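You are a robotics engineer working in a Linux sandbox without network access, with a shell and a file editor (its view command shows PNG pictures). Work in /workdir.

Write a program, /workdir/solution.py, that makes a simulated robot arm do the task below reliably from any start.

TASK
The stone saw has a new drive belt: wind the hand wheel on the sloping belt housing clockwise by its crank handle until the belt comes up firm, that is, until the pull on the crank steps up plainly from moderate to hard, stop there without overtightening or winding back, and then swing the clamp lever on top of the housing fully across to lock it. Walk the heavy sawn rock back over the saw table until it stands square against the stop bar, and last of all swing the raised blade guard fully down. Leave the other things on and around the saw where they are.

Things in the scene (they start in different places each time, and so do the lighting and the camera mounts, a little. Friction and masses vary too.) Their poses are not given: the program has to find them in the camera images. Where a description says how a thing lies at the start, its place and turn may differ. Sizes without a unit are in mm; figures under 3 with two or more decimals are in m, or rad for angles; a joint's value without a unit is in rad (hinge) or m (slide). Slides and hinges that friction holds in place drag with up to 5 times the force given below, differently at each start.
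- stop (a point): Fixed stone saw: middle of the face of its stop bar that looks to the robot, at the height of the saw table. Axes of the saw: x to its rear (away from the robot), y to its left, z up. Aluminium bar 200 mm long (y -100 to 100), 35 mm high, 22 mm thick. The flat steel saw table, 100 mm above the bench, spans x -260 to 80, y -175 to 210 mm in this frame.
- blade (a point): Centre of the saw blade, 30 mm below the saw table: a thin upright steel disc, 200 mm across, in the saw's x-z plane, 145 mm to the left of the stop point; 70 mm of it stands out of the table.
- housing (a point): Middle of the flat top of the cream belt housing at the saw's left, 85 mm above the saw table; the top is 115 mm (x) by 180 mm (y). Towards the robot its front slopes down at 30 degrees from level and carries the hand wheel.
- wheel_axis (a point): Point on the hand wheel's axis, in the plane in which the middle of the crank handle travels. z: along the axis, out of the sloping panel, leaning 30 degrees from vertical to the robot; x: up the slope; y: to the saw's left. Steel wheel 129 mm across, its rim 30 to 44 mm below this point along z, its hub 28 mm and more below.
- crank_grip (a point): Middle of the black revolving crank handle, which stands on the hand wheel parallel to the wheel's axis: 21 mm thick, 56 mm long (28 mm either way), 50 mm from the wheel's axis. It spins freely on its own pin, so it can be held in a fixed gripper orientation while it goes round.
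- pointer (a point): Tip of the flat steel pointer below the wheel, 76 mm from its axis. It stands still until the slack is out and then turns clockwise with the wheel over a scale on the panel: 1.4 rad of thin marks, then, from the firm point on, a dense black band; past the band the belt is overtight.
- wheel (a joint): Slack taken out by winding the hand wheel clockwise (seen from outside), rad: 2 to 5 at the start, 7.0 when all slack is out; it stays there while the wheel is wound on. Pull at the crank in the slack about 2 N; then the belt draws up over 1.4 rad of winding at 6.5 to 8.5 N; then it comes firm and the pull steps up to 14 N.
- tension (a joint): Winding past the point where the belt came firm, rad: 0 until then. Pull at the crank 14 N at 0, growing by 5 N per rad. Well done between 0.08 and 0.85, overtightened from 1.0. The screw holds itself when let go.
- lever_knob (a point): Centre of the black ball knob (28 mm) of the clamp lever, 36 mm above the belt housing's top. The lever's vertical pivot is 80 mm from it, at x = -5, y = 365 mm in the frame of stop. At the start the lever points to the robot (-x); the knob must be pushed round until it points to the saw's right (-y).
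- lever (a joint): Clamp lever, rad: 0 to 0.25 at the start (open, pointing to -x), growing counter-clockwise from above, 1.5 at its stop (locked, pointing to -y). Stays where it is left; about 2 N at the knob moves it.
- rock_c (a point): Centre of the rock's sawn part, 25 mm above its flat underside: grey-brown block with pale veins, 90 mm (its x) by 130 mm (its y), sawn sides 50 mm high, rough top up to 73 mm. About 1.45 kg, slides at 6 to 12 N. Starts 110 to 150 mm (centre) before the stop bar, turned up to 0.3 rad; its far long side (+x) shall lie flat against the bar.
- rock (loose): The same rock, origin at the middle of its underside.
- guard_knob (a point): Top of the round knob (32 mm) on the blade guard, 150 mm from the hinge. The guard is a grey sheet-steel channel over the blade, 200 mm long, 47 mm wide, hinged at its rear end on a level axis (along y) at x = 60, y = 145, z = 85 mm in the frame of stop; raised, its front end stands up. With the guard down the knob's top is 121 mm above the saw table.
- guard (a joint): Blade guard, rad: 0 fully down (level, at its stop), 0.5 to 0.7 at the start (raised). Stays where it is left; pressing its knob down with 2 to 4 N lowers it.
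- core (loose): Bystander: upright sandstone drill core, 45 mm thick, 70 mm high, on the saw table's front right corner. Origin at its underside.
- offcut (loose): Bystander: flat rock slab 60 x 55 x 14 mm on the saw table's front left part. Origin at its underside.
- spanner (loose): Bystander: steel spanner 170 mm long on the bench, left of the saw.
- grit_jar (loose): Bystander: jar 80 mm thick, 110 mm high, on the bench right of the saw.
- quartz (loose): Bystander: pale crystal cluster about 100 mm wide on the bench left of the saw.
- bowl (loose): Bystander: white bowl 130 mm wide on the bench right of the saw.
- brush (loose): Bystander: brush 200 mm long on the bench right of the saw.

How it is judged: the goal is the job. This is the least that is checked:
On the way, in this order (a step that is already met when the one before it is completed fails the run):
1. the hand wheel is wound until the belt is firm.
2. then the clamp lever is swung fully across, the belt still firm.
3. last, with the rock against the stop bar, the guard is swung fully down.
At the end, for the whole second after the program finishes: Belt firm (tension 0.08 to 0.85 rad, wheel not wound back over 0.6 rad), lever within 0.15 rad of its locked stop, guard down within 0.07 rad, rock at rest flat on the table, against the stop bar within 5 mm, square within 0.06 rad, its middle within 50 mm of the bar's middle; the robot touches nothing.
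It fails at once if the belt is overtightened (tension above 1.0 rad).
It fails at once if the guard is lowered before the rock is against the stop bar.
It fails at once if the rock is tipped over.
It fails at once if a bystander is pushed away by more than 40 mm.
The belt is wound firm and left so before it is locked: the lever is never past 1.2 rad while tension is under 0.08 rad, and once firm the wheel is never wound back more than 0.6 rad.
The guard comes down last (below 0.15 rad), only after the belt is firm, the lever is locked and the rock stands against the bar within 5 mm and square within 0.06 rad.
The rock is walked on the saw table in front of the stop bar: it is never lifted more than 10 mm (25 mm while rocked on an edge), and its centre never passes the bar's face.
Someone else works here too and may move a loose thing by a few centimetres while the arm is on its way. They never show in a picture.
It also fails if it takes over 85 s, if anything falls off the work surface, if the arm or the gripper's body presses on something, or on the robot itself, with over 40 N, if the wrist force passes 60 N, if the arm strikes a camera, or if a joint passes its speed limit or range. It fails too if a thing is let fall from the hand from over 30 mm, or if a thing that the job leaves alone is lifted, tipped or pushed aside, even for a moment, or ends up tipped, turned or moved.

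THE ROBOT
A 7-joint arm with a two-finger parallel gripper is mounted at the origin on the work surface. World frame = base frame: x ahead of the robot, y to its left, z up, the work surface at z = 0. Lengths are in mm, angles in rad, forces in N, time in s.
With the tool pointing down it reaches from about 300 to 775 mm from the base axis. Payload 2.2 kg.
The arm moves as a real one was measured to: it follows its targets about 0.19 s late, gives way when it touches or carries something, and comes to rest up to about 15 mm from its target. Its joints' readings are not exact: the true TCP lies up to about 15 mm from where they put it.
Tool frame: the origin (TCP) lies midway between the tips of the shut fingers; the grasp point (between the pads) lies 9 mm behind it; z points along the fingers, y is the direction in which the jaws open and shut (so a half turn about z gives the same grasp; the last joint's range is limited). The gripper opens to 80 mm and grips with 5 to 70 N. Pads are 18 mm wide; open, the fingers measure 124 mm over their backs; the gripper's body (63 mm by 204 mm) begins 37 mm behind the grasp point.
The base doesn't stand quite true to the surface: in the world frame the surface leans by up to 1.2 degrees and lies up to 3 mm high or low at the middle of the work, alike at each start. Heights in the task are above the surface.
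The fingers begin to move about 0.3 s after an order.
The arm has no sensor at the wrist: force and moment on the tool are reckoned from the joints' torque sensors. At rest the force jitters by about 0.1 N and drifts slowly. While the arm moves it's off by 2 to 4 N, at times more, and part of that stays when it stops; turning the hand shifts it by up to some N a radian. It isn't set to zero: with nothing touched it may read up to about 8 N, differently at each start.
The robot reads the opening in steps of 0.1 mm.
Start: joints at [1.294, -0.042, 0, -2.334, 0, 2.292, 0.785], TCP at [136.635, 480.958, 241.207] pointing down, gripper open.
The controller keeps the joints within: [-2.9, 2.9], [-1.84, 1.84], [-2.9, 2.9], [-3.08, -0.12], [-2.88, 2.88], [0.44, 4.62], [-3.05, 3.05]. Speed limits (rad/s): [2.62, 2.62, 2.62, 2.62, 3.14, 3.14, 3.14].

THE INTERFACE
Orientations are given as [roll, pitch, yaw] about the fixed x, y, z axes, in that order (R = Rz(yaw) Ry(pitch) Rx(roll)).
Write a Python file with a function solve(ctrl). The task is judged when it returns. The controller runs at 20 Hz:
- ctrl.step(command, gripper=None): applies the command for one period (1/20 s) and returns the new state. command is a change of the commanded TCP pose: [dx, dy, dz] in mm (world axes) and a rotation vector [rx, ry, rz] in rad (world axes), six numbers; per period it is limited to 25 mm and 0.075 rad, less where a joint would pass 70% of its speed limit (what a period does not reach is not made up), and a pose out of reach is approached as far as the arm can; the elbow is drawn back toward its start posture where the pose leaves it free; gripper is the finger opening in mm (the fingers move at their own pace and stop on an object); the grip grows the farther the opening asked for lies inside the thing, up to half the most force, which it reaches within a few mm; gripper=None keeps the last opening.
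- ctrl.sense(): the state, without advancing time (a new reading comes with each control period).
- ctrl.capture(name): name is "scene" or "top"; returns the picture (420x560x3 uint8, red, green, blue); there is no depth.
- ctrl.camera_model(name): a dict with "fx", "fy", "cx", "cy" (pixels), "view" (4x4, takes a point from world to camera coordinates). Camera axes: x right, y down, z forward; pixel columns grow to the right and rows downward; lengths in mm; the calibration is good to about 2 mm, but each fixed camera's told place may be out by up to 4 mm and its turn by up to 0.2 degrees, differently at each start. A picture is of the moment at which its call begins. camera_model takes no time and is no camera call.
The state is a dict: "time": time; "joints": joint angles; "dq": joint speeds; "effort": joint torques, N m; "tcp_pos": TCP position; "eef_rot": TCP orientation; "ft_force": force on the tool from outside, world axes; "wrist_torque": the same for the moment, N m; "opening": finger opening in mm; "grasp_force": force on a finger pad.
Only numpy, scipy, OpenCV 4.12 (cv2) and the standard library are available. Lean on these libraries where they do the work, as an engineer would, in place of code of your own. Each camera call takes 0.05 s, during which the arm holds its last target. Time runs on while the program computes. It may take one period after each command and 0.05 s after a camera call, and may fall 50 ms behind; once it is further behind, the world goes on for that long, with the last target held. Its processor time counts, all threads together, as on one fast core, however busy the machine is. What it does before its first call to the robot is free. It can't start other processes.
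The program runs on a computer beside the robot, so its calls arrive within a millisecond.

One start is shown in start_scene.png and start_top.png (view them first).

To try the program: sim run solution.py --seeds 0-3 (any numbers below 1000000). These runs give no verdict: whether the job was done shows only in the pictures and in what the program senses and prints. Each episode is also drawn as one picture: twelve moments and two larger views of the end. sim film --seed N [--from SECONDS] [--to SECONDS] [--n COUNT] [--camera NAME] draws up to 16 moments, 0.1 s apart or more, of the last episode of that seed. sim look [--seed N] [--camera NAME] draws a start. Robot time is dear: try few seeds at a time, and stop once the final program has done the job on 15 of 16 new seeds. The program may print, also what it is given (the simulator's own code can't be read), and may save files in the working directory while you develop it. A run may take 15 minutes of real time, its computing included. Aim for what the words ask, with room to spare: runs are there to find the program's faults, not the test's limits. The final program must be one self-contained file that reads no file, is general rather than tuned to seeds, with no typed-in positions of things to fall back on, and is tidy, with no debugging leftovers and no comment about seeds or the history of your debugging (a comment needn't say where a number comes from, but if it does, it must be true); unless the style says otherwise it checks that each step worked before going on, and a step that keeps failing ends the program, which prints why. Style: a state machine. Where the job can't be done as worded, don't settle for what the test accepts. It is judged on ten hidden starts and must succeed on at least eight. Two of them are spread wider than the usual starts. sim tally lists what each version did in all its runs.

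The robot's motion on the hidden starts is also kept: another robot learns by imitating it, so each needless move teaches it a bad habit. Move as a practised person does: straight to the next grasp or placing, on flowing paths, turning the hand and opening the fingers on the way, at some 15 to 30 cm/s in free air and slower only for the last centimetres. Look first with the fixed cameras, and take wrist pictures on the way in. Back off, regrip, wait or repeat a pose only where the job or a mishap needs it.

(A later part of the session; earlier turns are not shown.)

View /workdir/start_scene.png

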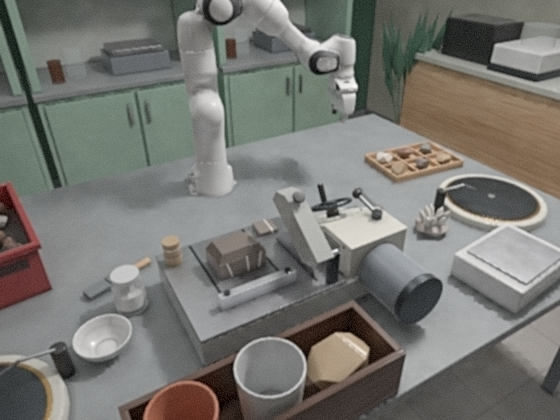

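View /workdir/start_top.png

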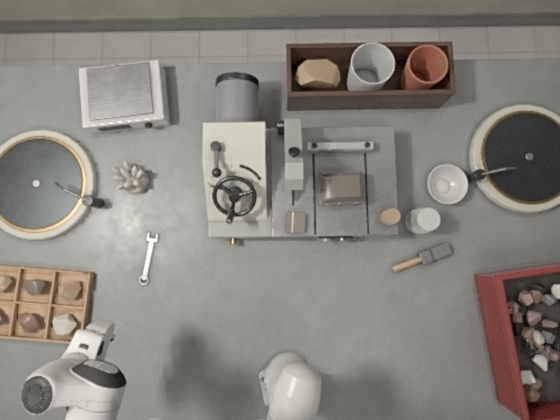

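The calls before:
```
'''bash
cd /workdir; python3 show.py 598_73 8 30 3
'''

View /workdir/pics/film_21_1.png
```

```text
 8.01 lock_lev f [-106.7  380.9  165.4] e [ -35.8  -33.3   11.9] F [   0.3   -1.0   -0.1] L [  -0.0    0.0   -0.0] tr [   0.1    0.7    0.1] r [  -3.2   -8.3    9.5] 0
 8.16 lock_lev f [ -80.2  401.3  162.0] e [ -14.3  -17.1    8.9] F [   1.3   -0.8   -0.2] L [  -0.0    0.0   -0.0] tr [   2.2    2.9   -2.0] r [  -1.4   -4.6    4.7] 0
 8.31 lock_lev f [ -65.3  412.9  153.8] e [   2.3   -2.4   10.6] F [   0.0   -1.8    0.0] L [  -0.0    0.0   -0.0] tr [   3.3    5.1   -3.9] r [  -0.9   -3.3    3.1] 0
 8.46 lock_lev f [ -63.0  414.8  142.0] e [   8.3    5.9   16.5] F [  -0.5   -0.9    0.1] L [  -0.0    0.0   -0.0] tr [   2.4    6.6   -2.9] r [  -1.2   -1.6    2.2] 0
 8.61 lock_lev f [ -65.5  413.2  128.8] e [   9.7    9.9   16.8] F [  -0.1    0.0    0.3] L [  -0.0    0.0   -0.0] tr [   1.0    6.8   -1.1] r [  -1.9   -0.0    1.8] 0
 8.76 lock_lev d [ -69.9  409.4  115.7] e [  -0.3   -2.9    3.7] F [   0.0    0.2   -1.0] L [ -15.5  -21.2    0.0] tr [   0.5    6.6   -0.8] r [  -2.0    0.6    1.7] 0
 8.91 lock_lev d [ -74.9  401.5  107.4] e [   2.8    3.1   -4.6] F [  -0.5   -0.1   -0.8] L [ -11.1  -24.2    0.0] tr [   0.5    6.6   -0.8] r [  -2.2    1.1    1.0] 0
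 9.06 lock_lev d [ -78.9  387.8  105.7] e [   4.7    8.2   -6.3] F [   0.7    0.5   -0.9] L [  -4.3  -23.1    0.0] tr [   0.5    6.6   -0.8] r [  -2.4    1.1   -0.1] 0
 9.21 lock_lev d [ -79.5  372.2  107.5] e [   5.0   16.3   -4.5] F [   0.9    6.6   -2.5] L [   1.8  -16.0    0.0] tr [   0.5    6.6   -0.8] r [  -1.9    0.8   -0.4] 0
 9.36 lock_lev d [ -78.5  364.2  108.1] e [   5.8   10.1   -3.9] F [  -0.8    7.8   -1.4] L [   4.2  -30.5    0.0] tr [   0.5    6.6   -0.8] r [  -1.2    0.6    0.1] 0
 9.51 lock_lev d [ -75.2  351.6  109.0] e [   6.1   10.5   -3.0] F [  -0.3    8.3   -1.3] L [  10.1  -32.5    0.0] tr [   0.5    6.6   -0.8] r [  -1.0    0.5    0.3] 0
 9.66 lock_lev d [ -69.6  336.5  109.4] e [   1.9   15.9   -2.6] F [   3.4    9.7   -5.5] L [  15.4  -23.0    0.0] tr [   0.5    6.6   -0.8] r [  -0.8    0.5    0.4] 0
 9.81 lock_lev d [ -61.4  325.0  110.5] e [  -1.2   17.8   -1.5] F [  -4.6    9.3   -3.0] L [  20.3  -18.3   -0.6] tr [   0.5    6.6   -0.8] r [  -0.2   -0.2    0.7] 0
 9.96 lock_lev d [ -53.4  316.8  110.8] e [  -1.7   16.8   -1.2] F [  -8.1    7.0   -1.4] L [  26.9  -18.5   -0.6] tr [   0.5    6.6   -0.8] r [   0.2   -0.3    1.0] 0
10.11 lock_lev d [ -42.7  308.1  111.8] e [  -4.4   15.9   -0.2] F [  -8.1    7.0    1.1] L [  27.8  -12.2   -0.6] tr [   0.5    6.6   -0.8] r [   0.3   -0.7    0.9] 0
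10.26 lock_lev d [ -29.7  302.3  116.3] e [  -9.6   15.9    4.3] F [  -7.1    4.3    2.0] L [  18.3   -3.3   -0.2] tr [   0.5    6.6   -0.8] r [   0.3   -0.9    0.7] 0
10.41 lock_lev d [ -26.4  301.7  117.6] e [  -7.7   15.5    5.6] F [ -16.5    3.5    4.4] L [  22.8   -3.8    1.3] tr [   0.5    6.6   -0.8] r [  -0.1    1.1    0.4] 0
10.56 lock_lev d [ -26.2  301.5  117.6] e [   1.5   13.2    5.6] F [ -19.6    5.3    5.8] L [  36.8  -10.7    2.4] tr [   0.5    6.6   -0.8] r [  -0.4    2.3    0.2] 0
10.71 lock_lev d [ -26.0  301.4  117.7] e [   3.3   12.6    5.7] F [ -22.2    6.2    5.5] L [  43.9  -13.8    3.3] tr [   0.5    6.6   -0.8] r [  -0.3    3.3    0.2] 0
10.86 lock_lev f [ -26.3  302.0  117.8] e [   4.5    0.7   -6.2] F [ -15.8   -0.4    5.8] L [   6.7   -4.4   -0.4] tr [   0.4    5.7   -0.7] r [  -0.2    4.0    0.4] 0
11.01 lock_lev f [ -26.5  302.9  120.2] e [  17.1    1.6  -20.1] F [   1.3   -0.8   -1.8] L [   1.1   -0.7   -0.1] tr [   0.3    4.6   -0.5] r [  -0.0    3.3    0.6] 0
11.16 lock_lev f [ -28.5  304.9  130.5] e [  34.4    5.8  -35.0] F [   1.1   -1.2   -2.0] L [   0.2   -0.1   -0.0] tr [   0.3    3.7   -0.4] r [   0.3    1.7    0.8] 0
11.36 push_roc f [ -45.8  305.2  160.2] e [  40.6   12.6  -22.5] F [   1.4   -0.7   -2.4] L [   0.0   -0.0   -0.0] tr [   0.2    3.0   -0.3] r [   0.8    0.3    1.2] 0
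11.51 push_roc f [ -64.5  300.8  180.7] e [  60.5   24.4   -1.0] F [   2.3   -0.4   -0.2] L [   0.0   -0.0   -0.0] tr [   0.2    2.4   -0.3] r [   0.5   -0.5    5.1] 0
11.66 push_roc f [ -95.7  289.5  181.7] e [  67.8   34.3    2.3] F [   0.5   -0.5   -0.9] L [   0.0   -0.0   -0.0] tr [   0.1    1.9   -0.2] r [  -0.7    0.3   10.9] 3
11.81 push_roc f [-133.4  269.0  177.2] e [  62.4   42.5    1.9] F [  -0.3   -0.6   -1.2] L [   0.0   -0.0   -0.0] tr [   0.1    1.5   -0.2] r [  -1.8    1.6   15.4] 16
11.96 push_roc f [-168.0  240.1  173.9] e [  38.6   48.2    4.2] F [  -0.7    0.5   -0.4] L [   0.0   -0.0   -0.0] tr [   0.1    1.2   -0.1] r [  -2.0    1.9   16.3] 31
12.11 push_roc f [-191.0  203.3  170.3] e [  19.2   51.1   10.7] F [  -1.9    0.4   -1.9] L [   0.0   -0.0   -0.0] tr [   0.1    1.0   -0.1] r [  -2.2    1.7   17.6] 46
12.26 push_roc f [-202.6  162.1  163.2] e [   9.8   48.9   16.2] F [  -2.6   -0.6   -0.9] L [   0.0   -0.0   -0.0] tr [   0.1    0.8   -0.1] r [  -1.8    1.9   16.8] 55
12.41 push_roc f [-208.0  121.9  152.6] e [   5.7   47.3   19.4] F [  -2.5    0.3   -0.4] L [   0.0   -0.0   -0.0] tr [   0.0    0.6   -0.1] r [  -1.2    1.3   14.3] 56
12.56 push_roc f [-212.3   83.8  141.1] e [   2.0   46.6   21.8] F [  -3.0    0.1   -0.7] L [   0.0   -0.0   -0.0] tr [   0.0    0.5   -0.1] r [  -0.3    0.5    9.5] 56
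12.71 push_roc f [-215.0   48.3  128.3] e [  -0.5   35.6   18.3] F [  -3.3   -0.1   -1.4] L [   0.0   -0.0   -0.0] tr [   0.0    0.4   -0.0] r [   0.7   -0.1    2.8] 56
12.96 push_roc f [-218.7   14.9  109.7] e [  -6.4   11.1   20.7] F [  -2.9    0.3   -0.7] L [   0.0   -0.0   -0.0] tr [   0.1    0.4   -0.5] r [   0.6    0.6   -0.6] 56
13.11 push_roc f [-215.2    8.7   98.7] e [  -7.4   10.5   32.2] F [  -3.7    0.5   -0.6] L [   0.0   -0.0   -0.0] tr [   0.1    0.3   -0.4] r [  -0.1   -0.0   -0.3] 56
13.26 push_roc f [-211.5    2.6   79.7] e [  -7.8    5.0   28.9] F [  -2.6    0.9   -0.9] L [   0.0   -0.0   -0.0] tr [   0.4   -0.4   -1.5] r [  -0.1   -0.4   -0.3] 56
13.41 push_roc f [-209.4   -0.7   58.6] e [ -10.6    1.6   20.7] F [  -4.0   -0.1   -0.9] L [   0.0   -0.0   -0.0] tr [   1.5   -1.4   -3.5] r [   0.0    0.0   -0.4] 56
13.56 push_roc d [-205.4   -2.3   42.2] e [   1.6    0.0    7.2] F [  -0.1   -0.2   -1.0] L [  18.4    0.0    0.0] tr [   2.6   -1.7   -4.1] r [   0.3    0.4   -0.4] 56
13.71 push_roc d [-196.4   -3.6   34.3] e [  -2.0   -1.2   -0.7] F [  -0.7    0.9   -1.4] L [  19.4    0.0    0.0] tr [   2.6   -1.7   -4.1] r [   0.2    0.9   -0.3] 56
13.86 push_roc d [-181.6   -3.9   34.2] e [ -10.2   -1.6   -0.8] F [  -7.9    4.5    0.7] L [   9.9    0.0    0.0] tr [   2.6   -1.7   -4.1] r [  -0.1    0.5   -0.2] 56
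14.01 push_roc d [-169.5   -3.5   34.1] e [ -11.8   -1.1   -0.9] F [  -3.0   -0.4    0.2] L [   9.6    0.2    0.0] tr [   2.6   -1.7   -4.1] r [  -0.4    0.1   -0.1] 56
14.16 push_roc d [-156.4   -3.2   34.2] e [ -11.7   -0.9   -0.8] F [  -3.4    0.4    0.4] L [  10.1    0.2    0.0] tr [   2.6   -1.7   -4.1] r [  -0.8   -0.4    0.3] 56
14.31 push_roc d [-142.7   -3.6   34.2] e [ -12.5   -1.2   -0.8] F [  -4.0   -0.0    0.0] L [   9.1    0.2    0.0] tr [   2.6   -1.7   -4.1] r [  -1.4   -0.9    0.9] 56
14.46 push_roc d [-129.3   -4.1   34.4] e [ -12.6   -1.8   -0.6] F [  -3.9    0.3   -0.7] L [   9.1    0.2    0.0] tr [   2.6   -1.7   -4.1] r [  -1.6   -1.0    1.5] 56
14.61 push_roc d [-116.0   -4.5   34.6] e [ -12.4   -2.1   -0.4] F [  -2.5    0.4   -0.0] L [   7.9    0.2    0.0] tr [   2.6   -1.7   -4.1] r [  -1.6   -1.0    1.7] 56
14.76 push_roc d [-103.3   -4.6   34.8] e [ -12.5   -2.2   -0.2] F [  -3.1   -0.0    0.6] L [   2.3    0.2    0.0] tr [   2.6   -1.7   -4.1] r [  -1.6   -1.0    1.7] 56
14.91 push_roc d [-100.5   -4.3   34.9] e [  -8.1   -2.0   -0.1] F [ -12.3    2.3    5.0] L [  10.0    0.2    2.2] tr [   2.6   -1.7   -4.1] r [  -0.7    0.0    0.9] 56
15.06 push_roc d [-100.4   -4.3   35.0] e [  -1.9   -2.0    0.0] F [ -15.2    1.4    4.8] L [  22.1    0.1    2.7] tr [   2.6   -1.7   -4.1] r [  -0.0    0.7    0.6] 56
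15.21 push_roc d [-100.3   -4.4   34.9] e [  -0.5   -2.0   -0.1] F [ -18.8    0.8    5.9] L [  29.4    0.1    3.6] tr [   2.6   -1.7   -4.1] r [   0.6    1.5    0.5] 56
15.41 lower_gu f [-100.5   -4.4   34.6] e [   4.7   -0.1   -7.4] F [ -12.4    1.4    3.9] L [   5.0    0.4    0.6] tr [   2.2   -1.5   -3.6] r [   1.1    2.2    0.4] 56
15.56 lower_gu f [-101.0   -4.7   34.8] e [  15.3   -0.3  -29.3] F [  -1.6    0.1   -3.0] L [   0.8    0.1    0.1] tr [   1.8   -1.2   -2.9] r [   1.2    2.2    0.4] 56
15.71 lower_gu f [-101.5   -8.1   45.5] e [  12.3   -4.0  -51.3] F [  -0.3   -0.2   -3.0] L [   0.1    0.0    0.0] tr [   1.4   -1.0   -2.3] r [   0.2    0.9    0.8] 45
15.86 lower_gu f [-101.8   -8.8   73.9] e [  -7.8   -6.1  -61.6] F [  -2.3   -0.3   -2.5] L [   0.0    0.0    0.0] tr [   1.2   -0.8   -1.9] r [   0.0   -1.7    1.0] 30
16.01 lower_gu f [ -93.2   -4.4  116.6] e [ -19.5   -4.5  -50.4] F [  -0.8   -0.8   -0.2] L [   0.0    0.0    0.0] tr [   0.9   -0.6   -1.5] r [   0.7   -4.4    1.3] 15
16.16 lower_gu f [ -77.5    1.3  158.3] e [ -19.1  -18.7  -32.8] F [  -0.1   -0.2   -0.1] L [   0.0    0.0    0.0] tr [   0.7   -0.5   -1.2] r [   1.0   -6.4    1.5] 2
16.31 lower_gu f [ -65.2   15.6  187.8] e [ -20.4  -40.8  -22.4] F [   0.4   -1.6   -1.3] L [   0.0    0.0    0.0] tr [   0.6   -0.4   -1.0] r [   1.3   -7.5    1.3] 0
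16.46 lower_gu f [ -52.7   47.6  208.9] e [ -14.5  -39.2   -6.9] F [   0.8   -0.6   -0.1] L [   0.0    0.0    0.0] tr [   0.5   -0.3   -0.8] r [   1.6   -5.7    1.3] 0
16.61 lower_gu f [ -41.7   83.4  217.8] e [  -6.3  -26.4    4.8] F [   0.7    0.6    0.5] L [   0.0    0.0    0.0] tr [   0.4   -0.3   -0.6] r [   1.5   -3.9    1.6] 0
16.76 lower_gu f [ -36.0  108.9  214.7] e [  -2.3  -23.0    8.7] F [   1.5   -0.7   -0.3] L [   0.0    0.0    0.0] tr [   0.3   -0.2   -0.5] r [   1.4   -2.6    1.6] 0
16.91 lower_gu f [ -34.6  128.6  207.1] e [  -1.2  -16.4    7.2] F [   0.7   -1.1   -1.1] L [   0.0    0.0    0.0] tr [   0.3   -1.5   -0.2] r [   1.5   -1.2    1.4] 0
17.06 lower_gu d [ -34.4  142.3  201.0] e [   1.1   -2.7    2.9] F [   0.4    0.6    0.8] L [  -8.7    0.0   -7.5] tr [   0.4   -2.0   -0.0] r [   1.5   -0.1    1.4] 0
17.21 lower_gu d [ -38.4  144.5  193.9] e [   3.5   -0.5    1.7] F [   0.3    1.6    1.0] L [ -12.7    0.0  -12.5] tr [   0.4   -2.0   -0.0] r [   1.5    1.1    1.3] 0
17.36 lower_gu d [ -43.1  144.3  183.8] e [  10.3   -0.7    4.1] F [   1.2    1.6    6.7] L [ -10.0    0.0  -12.3] tr [   0.4   -2.0   -0.0] r [   1.4    1.2    1.2] 0
17.51 lower_gu d [ -48.3  144.3  177.6] e [   8.4   -0.7    2.3] F [   2.4    1.2    5.5] L [ -15.2    0.0  -20.2] tr [   0.4   -2.0   -0.0] r [   1.3    0.2    1.2] 0
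17.66 lower_gu d [ -56.1  144.3  166.8] e [   9.7   -0.7    4.9] F [   1.1    2.0    5.4] L [ -12.4    0.0  -20.7] tr [   0.4   -2.0   -0.0] r [   1.2   -0.1    1.1] 0
17.81 lower_gu d [ -64.1  144.2  152.7] e [  11.1   -0.8    9.4] F [   0.9    2.4    7.0] L [  -7.1    0.0  -16.9] tr [   0.4   -2.0   -0.0] r [   1.1    0.0    1.0] 0
17.96 lower_gu d [ -70.3  144.3  138.5] e [  10.9   -0.7   12.3] F [   2.0    1.8    4.1] L [  -3.8    0.0  -13.2] tr [   0.4   -2.0   -0.0] r [   1.0   -0.2    1.0] 0
18.11 lower_gu d [ -74.1  144.3  126.9] e [   9.8   -0.7   11.5] F [   3.9    0.7    5.1] L [  -2.2    0.0  -10.9] tr [   0.4   -2.0   -0.0] r [   0.9   -1.0    1.0] 0
18.26 lower_gu d [ -75.1  144.3  122.7] e [   9.0   -0.7    8.3] F [  -0.2    0.5   14.9] L [  -3.7    0.0  -15.8] tr [   0.4   -2.0   -0.0] r [   0.9   -1.6    1.0] 0
18.41 lower_gu f [ -75.2  144.3  122.6] e [  -0.0   -0.0   -0.9] F [  -0.5    0.7   17.0] L [  -8.0    0.4  -15.3] tr [   0.4   -2.0   -0.0] r [   0.8   -1.8    1.0] 0
18.56 lower_gu f [ -74.8  144.2  123.2] e [   0.3   -0.0  -12.9] F [  -1.1    0.5    3.8] L [  -1.3    0.1   -2.5] tr [   0.3   -1.6   -0.0] r [   0.8   -2.0    1.0] 0
18.71 lower_gu f [ -74.6  143.4  126.7] e [   0.6   -0.8  -34.9] F [  -0.2   -0.5   -1.3] L [  -0.2    0.0   -0.4] tr [   0.2   -1.3   -0.0] r [   0.9   -1.2    0.8] 0
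18.86 lower_gu f [ -71.4  142.3  145.0] e [   3.7   -1.9  -34.3] F [   0.1   -0.0   -0.4] L [  -0.0    0.0   -0.1] tr [  -0.1   -0.9    0.7] r [   1.0   -0.4    0.7] 0
19.01 lower_gu f [ -69.4  142.4  169.4] e [   5.7   -1.9  -13.2] F [  -0.3   -0.3    0.0] L [  -0.0    0.0   -0.0] tr [  -1.8   -0.2    2.9] r [   1.0   -0.8    0.7] 0
19.16 lower_gu f [ -70.5  143.1  182.5] e [   4.6   -1.1   -0.2] F [  -1.0    0.1    0.3] L [  -0.0    0.0   -0.0] tr [  -1.8   -0.2    2.9] r [   0.9   -1.4    0.8] 0
19.41 lower_gu f [ -71.2  143.6  184.2] e [  -4.0   -0.8   -2.4] F [   0.6   -0.1   -0.0] L [  -0.0    0.0   -0.0] tr [  -2.7   -0.0    2.5] r [   0.9   -1.5    0.9] 0
19.56 lower_gu f [ -69.9  143.7  186.2] e [ -22.9   -0.9  -10.8] F [  -0.7   -0.2   -0.9] L [  -0.0    0.0   -0.0] tr [  -3.4    0.1    2.0] r [   0.9   -1.6    1.0] 0
19.71 lower_gu f [ -59.6  144.4  196.7] e [ -33.8   -0.4  -11.1] F [  -1.5   -0.2   -1.0] L [  -0.0    0.0   -0.0] tr [  -2.8    0.1    1.6] r [   1.0   -2.0    1.1] 0
19.86 lower_gu f [ -41.2  145.0  209.7] e [ -28.6    0.0   -4.8] F [  -0.7   -0.6   -1.3] L [  -0.0    0.0   -0.0] tr [  -1.1    0.1    0.4] r [   1.2   -2.4    1.2] 0
20.01 lower_gu d [ -23.8  145.1  216.1] e [   0.7    0.1    9.3] F [   1.6    0.4    1.5] L [   0.0    0.0    0.0] tr [  -0.4    0.0   -0.3] r [   1.3   -2.5    1.2] 0
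20.16 lower_gu d [ -21.5  144.7  208.8] e [  -1.1   -0.3   -0.9] F [   2.0    1.2    1.4] L [ -16.6    0.0  -11.1] tr [  -0.4    0.0   -0.3] r [   1.4   -1.4    1.2] 0
20.31 lower_gu d [ -28.4  144.6  199.1] e [   6.7   -0.4    0.6] F [   2.1    0.9    0.3] L [ -12.5    0.0  -10.8] tr [  -0.4    0.0   -0.3] r [   1.5    0.7    1.1] 0
20.46 lower_gu d [ -37.0  144.6  187.7] e [  12.1   -0.4    3.1] F [   2.1   -0.3    1.2] L [  -7.9    0.0   -8.9] tr [  -0.4    0.0   -0.3] r [   1.4    1.8    1.0] 0
20.61 lower_gu d [ -46.1  144.5  175.7] e [  14.2   -0.5    5.3] F [   1.6   -0.5    1.8] L [  -5.0    0.0   -7.2] tr [  -0.4    0.0   -0.3] r [   1.3    2.1    1.0] 0
20.76 lower_gu d [ -55.2  144.5  163.4] e [  14.2   -0.5    7.9] F [   0.5   -0.4    2.0] L [  -2.9    0.0   -5.5] tr [  -0.4    0.0   -0.3] r [   1.2    2.1    0.9] 0
20.91 lower_gu d [ -63.3  144.4  150.4] e [  13.0   -0.6    9.8] F [   0.9    1.0    1.3] L [  -1.8    0.0   -4.4] tr [  -0.4    0.0   -0.3] r [   1.2    2.0    0.8] 0
21.06 lower_gu d [ -70.1  144.4  136.7] e [  11.4   -0.6   11.5] F [   1.2   -0.8    2.0] L [  -0.5    0.0   -1.9] tr [  -0.4    0.0   -0.3] r [   1.1    1.9    0.8] 0
21.21 lower_gu d [ -76.2  144.3  124.3] e [   7.6   -0.7    8.5] F [   2.3   -0.3    0.7] L [   0.0    0.0    0.0] tr [  -0.4    0.0   -0.3] r [   1.0    1.9    0.7] 0
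21.36 lower_gu d [ -77.5  144.4  122.9] e [   6.1   -0.6    6.2] F [  -1.0    0.9   10.2] L [  -1.6    0.0   -6.8] tr [  -0.4    0.0   -0.3] r [   0.9    1.0    0.7] 0
21.51 lower_gu f [ -77.5  144.4  122.9] e [  -0.0    0.0   -3.3] F [   0.1    1.1    9.1] L [  -2.5    0.2   -4.5] tr [  -0.4    0.0   -0.3] r [   0.9    0.3    0.8] 0
21.66 lower_gu f [ -77.2  144.4  123.4] e [   0.3   -0.0  -20.4] F [   1.0    1.0    1.4] L [  -0.4    0.0   -0.7] tr [  -0.3    0.0   -0.2] r [   0.9    0.2    0.7] 0
21.81 lower_gu f [ -74.8  143.9  130.8] e [   2.7   -0.5  -38.6] F [   1.3    1.0   -0.3] L [  -0.1    0.0   -0.1] tr [  -0.2    0.0   -0.2] r [   0.9   -0.2    0.7] 0
21.96 lower_gu f [ -72.6  143.8  153.3] e [   4.9   -0.6  -28.7] F [   0.3    0.5   -0.8] L [  -0.0    0.0   -0.0] tr [  -1.1    0.2    1.3] r [   0.9   -0.3    0.7] 0
22.11 lower_gu f [ -72.3  143.9  175.5] e [   5.2   -0.5   -7.3] F [   1.0    0.6    1.8] L [  -0.0    0.0   -0.0] tr [  -2.4    0.3    2.7] r [   0.9   -1.0    0.7] 0
22.36 lower_gu f [ -74.1  144.2  184.5] e [   2.5   -0.2    1.2] F [   1.4    0.2    0.8] L [  -0.0    0.0   -0.0] tr [  -2.4    0.3    2.7] r [   0.9   -1.5    0.8] 0
22.51 lower_gu f [ -74.1  144.2  184.4] e [ -10.5   -0.3   -5.1] F [   1.0    0.2    0.9] L [  -0.0    0.0   -0.0] tr [  -3.6    0.4    2.1] r [   0.9   -1.5    0.8] 0
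22.66 lower_gu f [ -70.6  144.5  188.7] e [ -28.2   -0.3  -11.1] F [  -0.1    0.8    0.4] L [  -0.0    0.0   -0.0] tr [  -3.5    0.3    1.7] r [   0.9   -1.7    0.8] 0
22.81 lower_gu f [ -56.8  145.0  200.4] e [ -34.6    0.1   -9.2] F [   0.2    0.7    0.9] L [  -0.0    0.0   -0.0] tr [  -2.8    0.3    1.3] r [   1.0   -2.2    1.0] 0
22.96 lower_gu d [ -37.3  145.2  211.8] e [ -18.6    0.2    1.0] F [   0.1    0.5    0.8] L [   0.0    0.0    0.0] tr [  -0.6    0.1   -0.4] r [   1.1   -2.5    1.2] 0
23.11 lower_gu d [ -23.7  144.8  213.0] e [  -1.1   -0.2    4.9] F [   0.9    0.2    1.5] L [  -8.4    0.0   -5.9] tr [  -0.6    0.1   -0.4] r [   1.2   -2.4    1.2] 0
23.26 lower_gu d [ -26.0  144.6  203.9] e [   1.7   -0.4   -0.5] F [   1.3   -0.2    0.8] L [ -15.1    0.0  -11.5] tr [  -0.6    0.1   -0.4] r [   1.3   -0.7    1.1] 0
23.41 lower_gu d [ -33.8  144.6  193.4] e [   9.0   -0.4    2.1] F [   1.8   -0.3    0.3] L [  -9.9    0.0   -9.8] tr [  -0.6    0.1   -0.4] r [   1.3    1.3    1.1] 0
23.56 lower_gu d [ -42.3  144.6  181.5] e [  12.9   -0.4    4.1] F [   1.2    0.5    0.1] L [  -6.4    0.0   -8.2] tr [  -0.6    0.1   -0.4] r [   1.3    2.0    1.0] 0
23.71 lower_gu d [ -51.3  144.5  169.1] e [  14.2   -0.5    6.7] F [   1.7   -0.2    0.7] L [  -3.7    0.0   -6.2] tr [  -0.6    0.1   -0.4] r [   1.2    2.1    0.9] 0
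23.86 lower_gu d [ -59.8  144.5  156.4] e [  13.5   -0.5    9.0] F [   1.0   -0.4    0.4] L [  -2.2    0.0   -4.8] tr [  -0.6    0.1   -0.4] r [   1.1    2.0    0.9] 0
24.01 lower_gu d [ -67.3  144.5  143.1] e [  12.1   -0.5   10.7] F [   0.5    0.4    0.8] L [  -1.2    0.0   -3.6] tr [  -0.6    0.1   -0.4] r [   1.1    2.0    0.8] 0
24.16 lower_gu d [ -73.7  144.4  129.6] e [   9.5   -0.6   10.9] F [   0.1    0.6    1.8] L [   0.0    0.0    0.0] tr [  -0.6    0.1   -0.4] r [   1.0    1.9    0.8] 0
24.31 lower_gu d [ -77.2  144.4  123.4] e [   7.2   -0.6   10.6] F [   0.5    0.2    1.9] L [  -0.8    0.0    0.0] tr [  -0.6    0.1   -0.4] r [   0.9    1.4    0.8] 0
24.46 lower_gu d [ -77.7  144.5  122.9] e [   5.0   -0.5    2.3] F [  -1.0    0.2    8.7] L [  -4.4    0.0  -13.6] tr [  -0.6    0.1   -0.4] r [   0.9    0.6    0.8] 0
24.61 lower_gu d [ -77.8  144.5  122.8] e [   4.3   -0.5   -0.2] F [   0.3    0.5   11.1] L [  -6.9    0.0  -21.8] tr [  -0.6    0.1   -0.4] r [   0.8   -0.3    0.8] 0
24.76 lower_gu d [ -77.8  144.5  122.7] e [   4.1   -0.5   -0.8] F [   0.1    0.9   14.8] L [  -8.7    0.0  -28.0] tr [  -0.6    0.1   -0.4] r [   0.8   -1.2    0.8] 0
24.91 lower_gu d [ -77.9  144.5  122.6] e [   4.1   -0.5   -1.0] F [  -0.0    0.4   18.1] L [ -10.6    0.0  -33.9] tr [  -0.6    0.1   -0.4] r [   0.7   -2.1    0.8] 0
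25.06 lower_gu f [ -77.9  144.6  122.5] e [  -0.0    0.0   -0.9] F [  -0.0    0.5   20.8] L [  -8.8    0.2  -20.2] tr [  -0.6    0.1   -0.4] r [   0.7   -2.9    0.8] 0
25.21 lower_gu f [ -77.7  144.6  123.2] e [   0.2    0.0  -12.8] F [   1.8    0.7    4.2] L [  -1.5    0.0   -3.4] tr [  -0.5    0.1   -0.3] r [   0.6   -3.2    0.8] 0
25.36 lower_gu f [ -78.9  144.4  126.5] e [  -1.0   -0.2  -35.1] F [   0.8    0.6   -2.5] L [  -0.2    0.0   -0.6] tr [  -0.4    0.1   -0.2] r [   0.7   -1.5    0.8] 0
25.51 lower_gu f [ -75.3  144.2  144.8] e [   2.6   -0.4  -34.4] F [   0.8   -0.2   -1.6] L [  -0.0    0.0   -0.1] tr [  -0.5    0.1    0.5] r [   0.9   -0.4    0.7] 0
25.66 lower_gu f [ -72.7  144.2  169.1] e [   5.2   -0.3  -13.5] F [   1.0    0.1    0.1] L [  -0.0    0.0   -0.0] tr [  -1.8    0.3    2.7] r [   0.9   -0.8    0.8] 0
25.81 lower_gu f [ -73.5  144.4  182.1] e [   4.4   -0.1   -0.4] F [   0.3    0.4    0.2] L [  -0.0    0.0   -0.0] tr [  -1.8    0.3    2.7] r [   0.9   -1.4    0.8] 0
```

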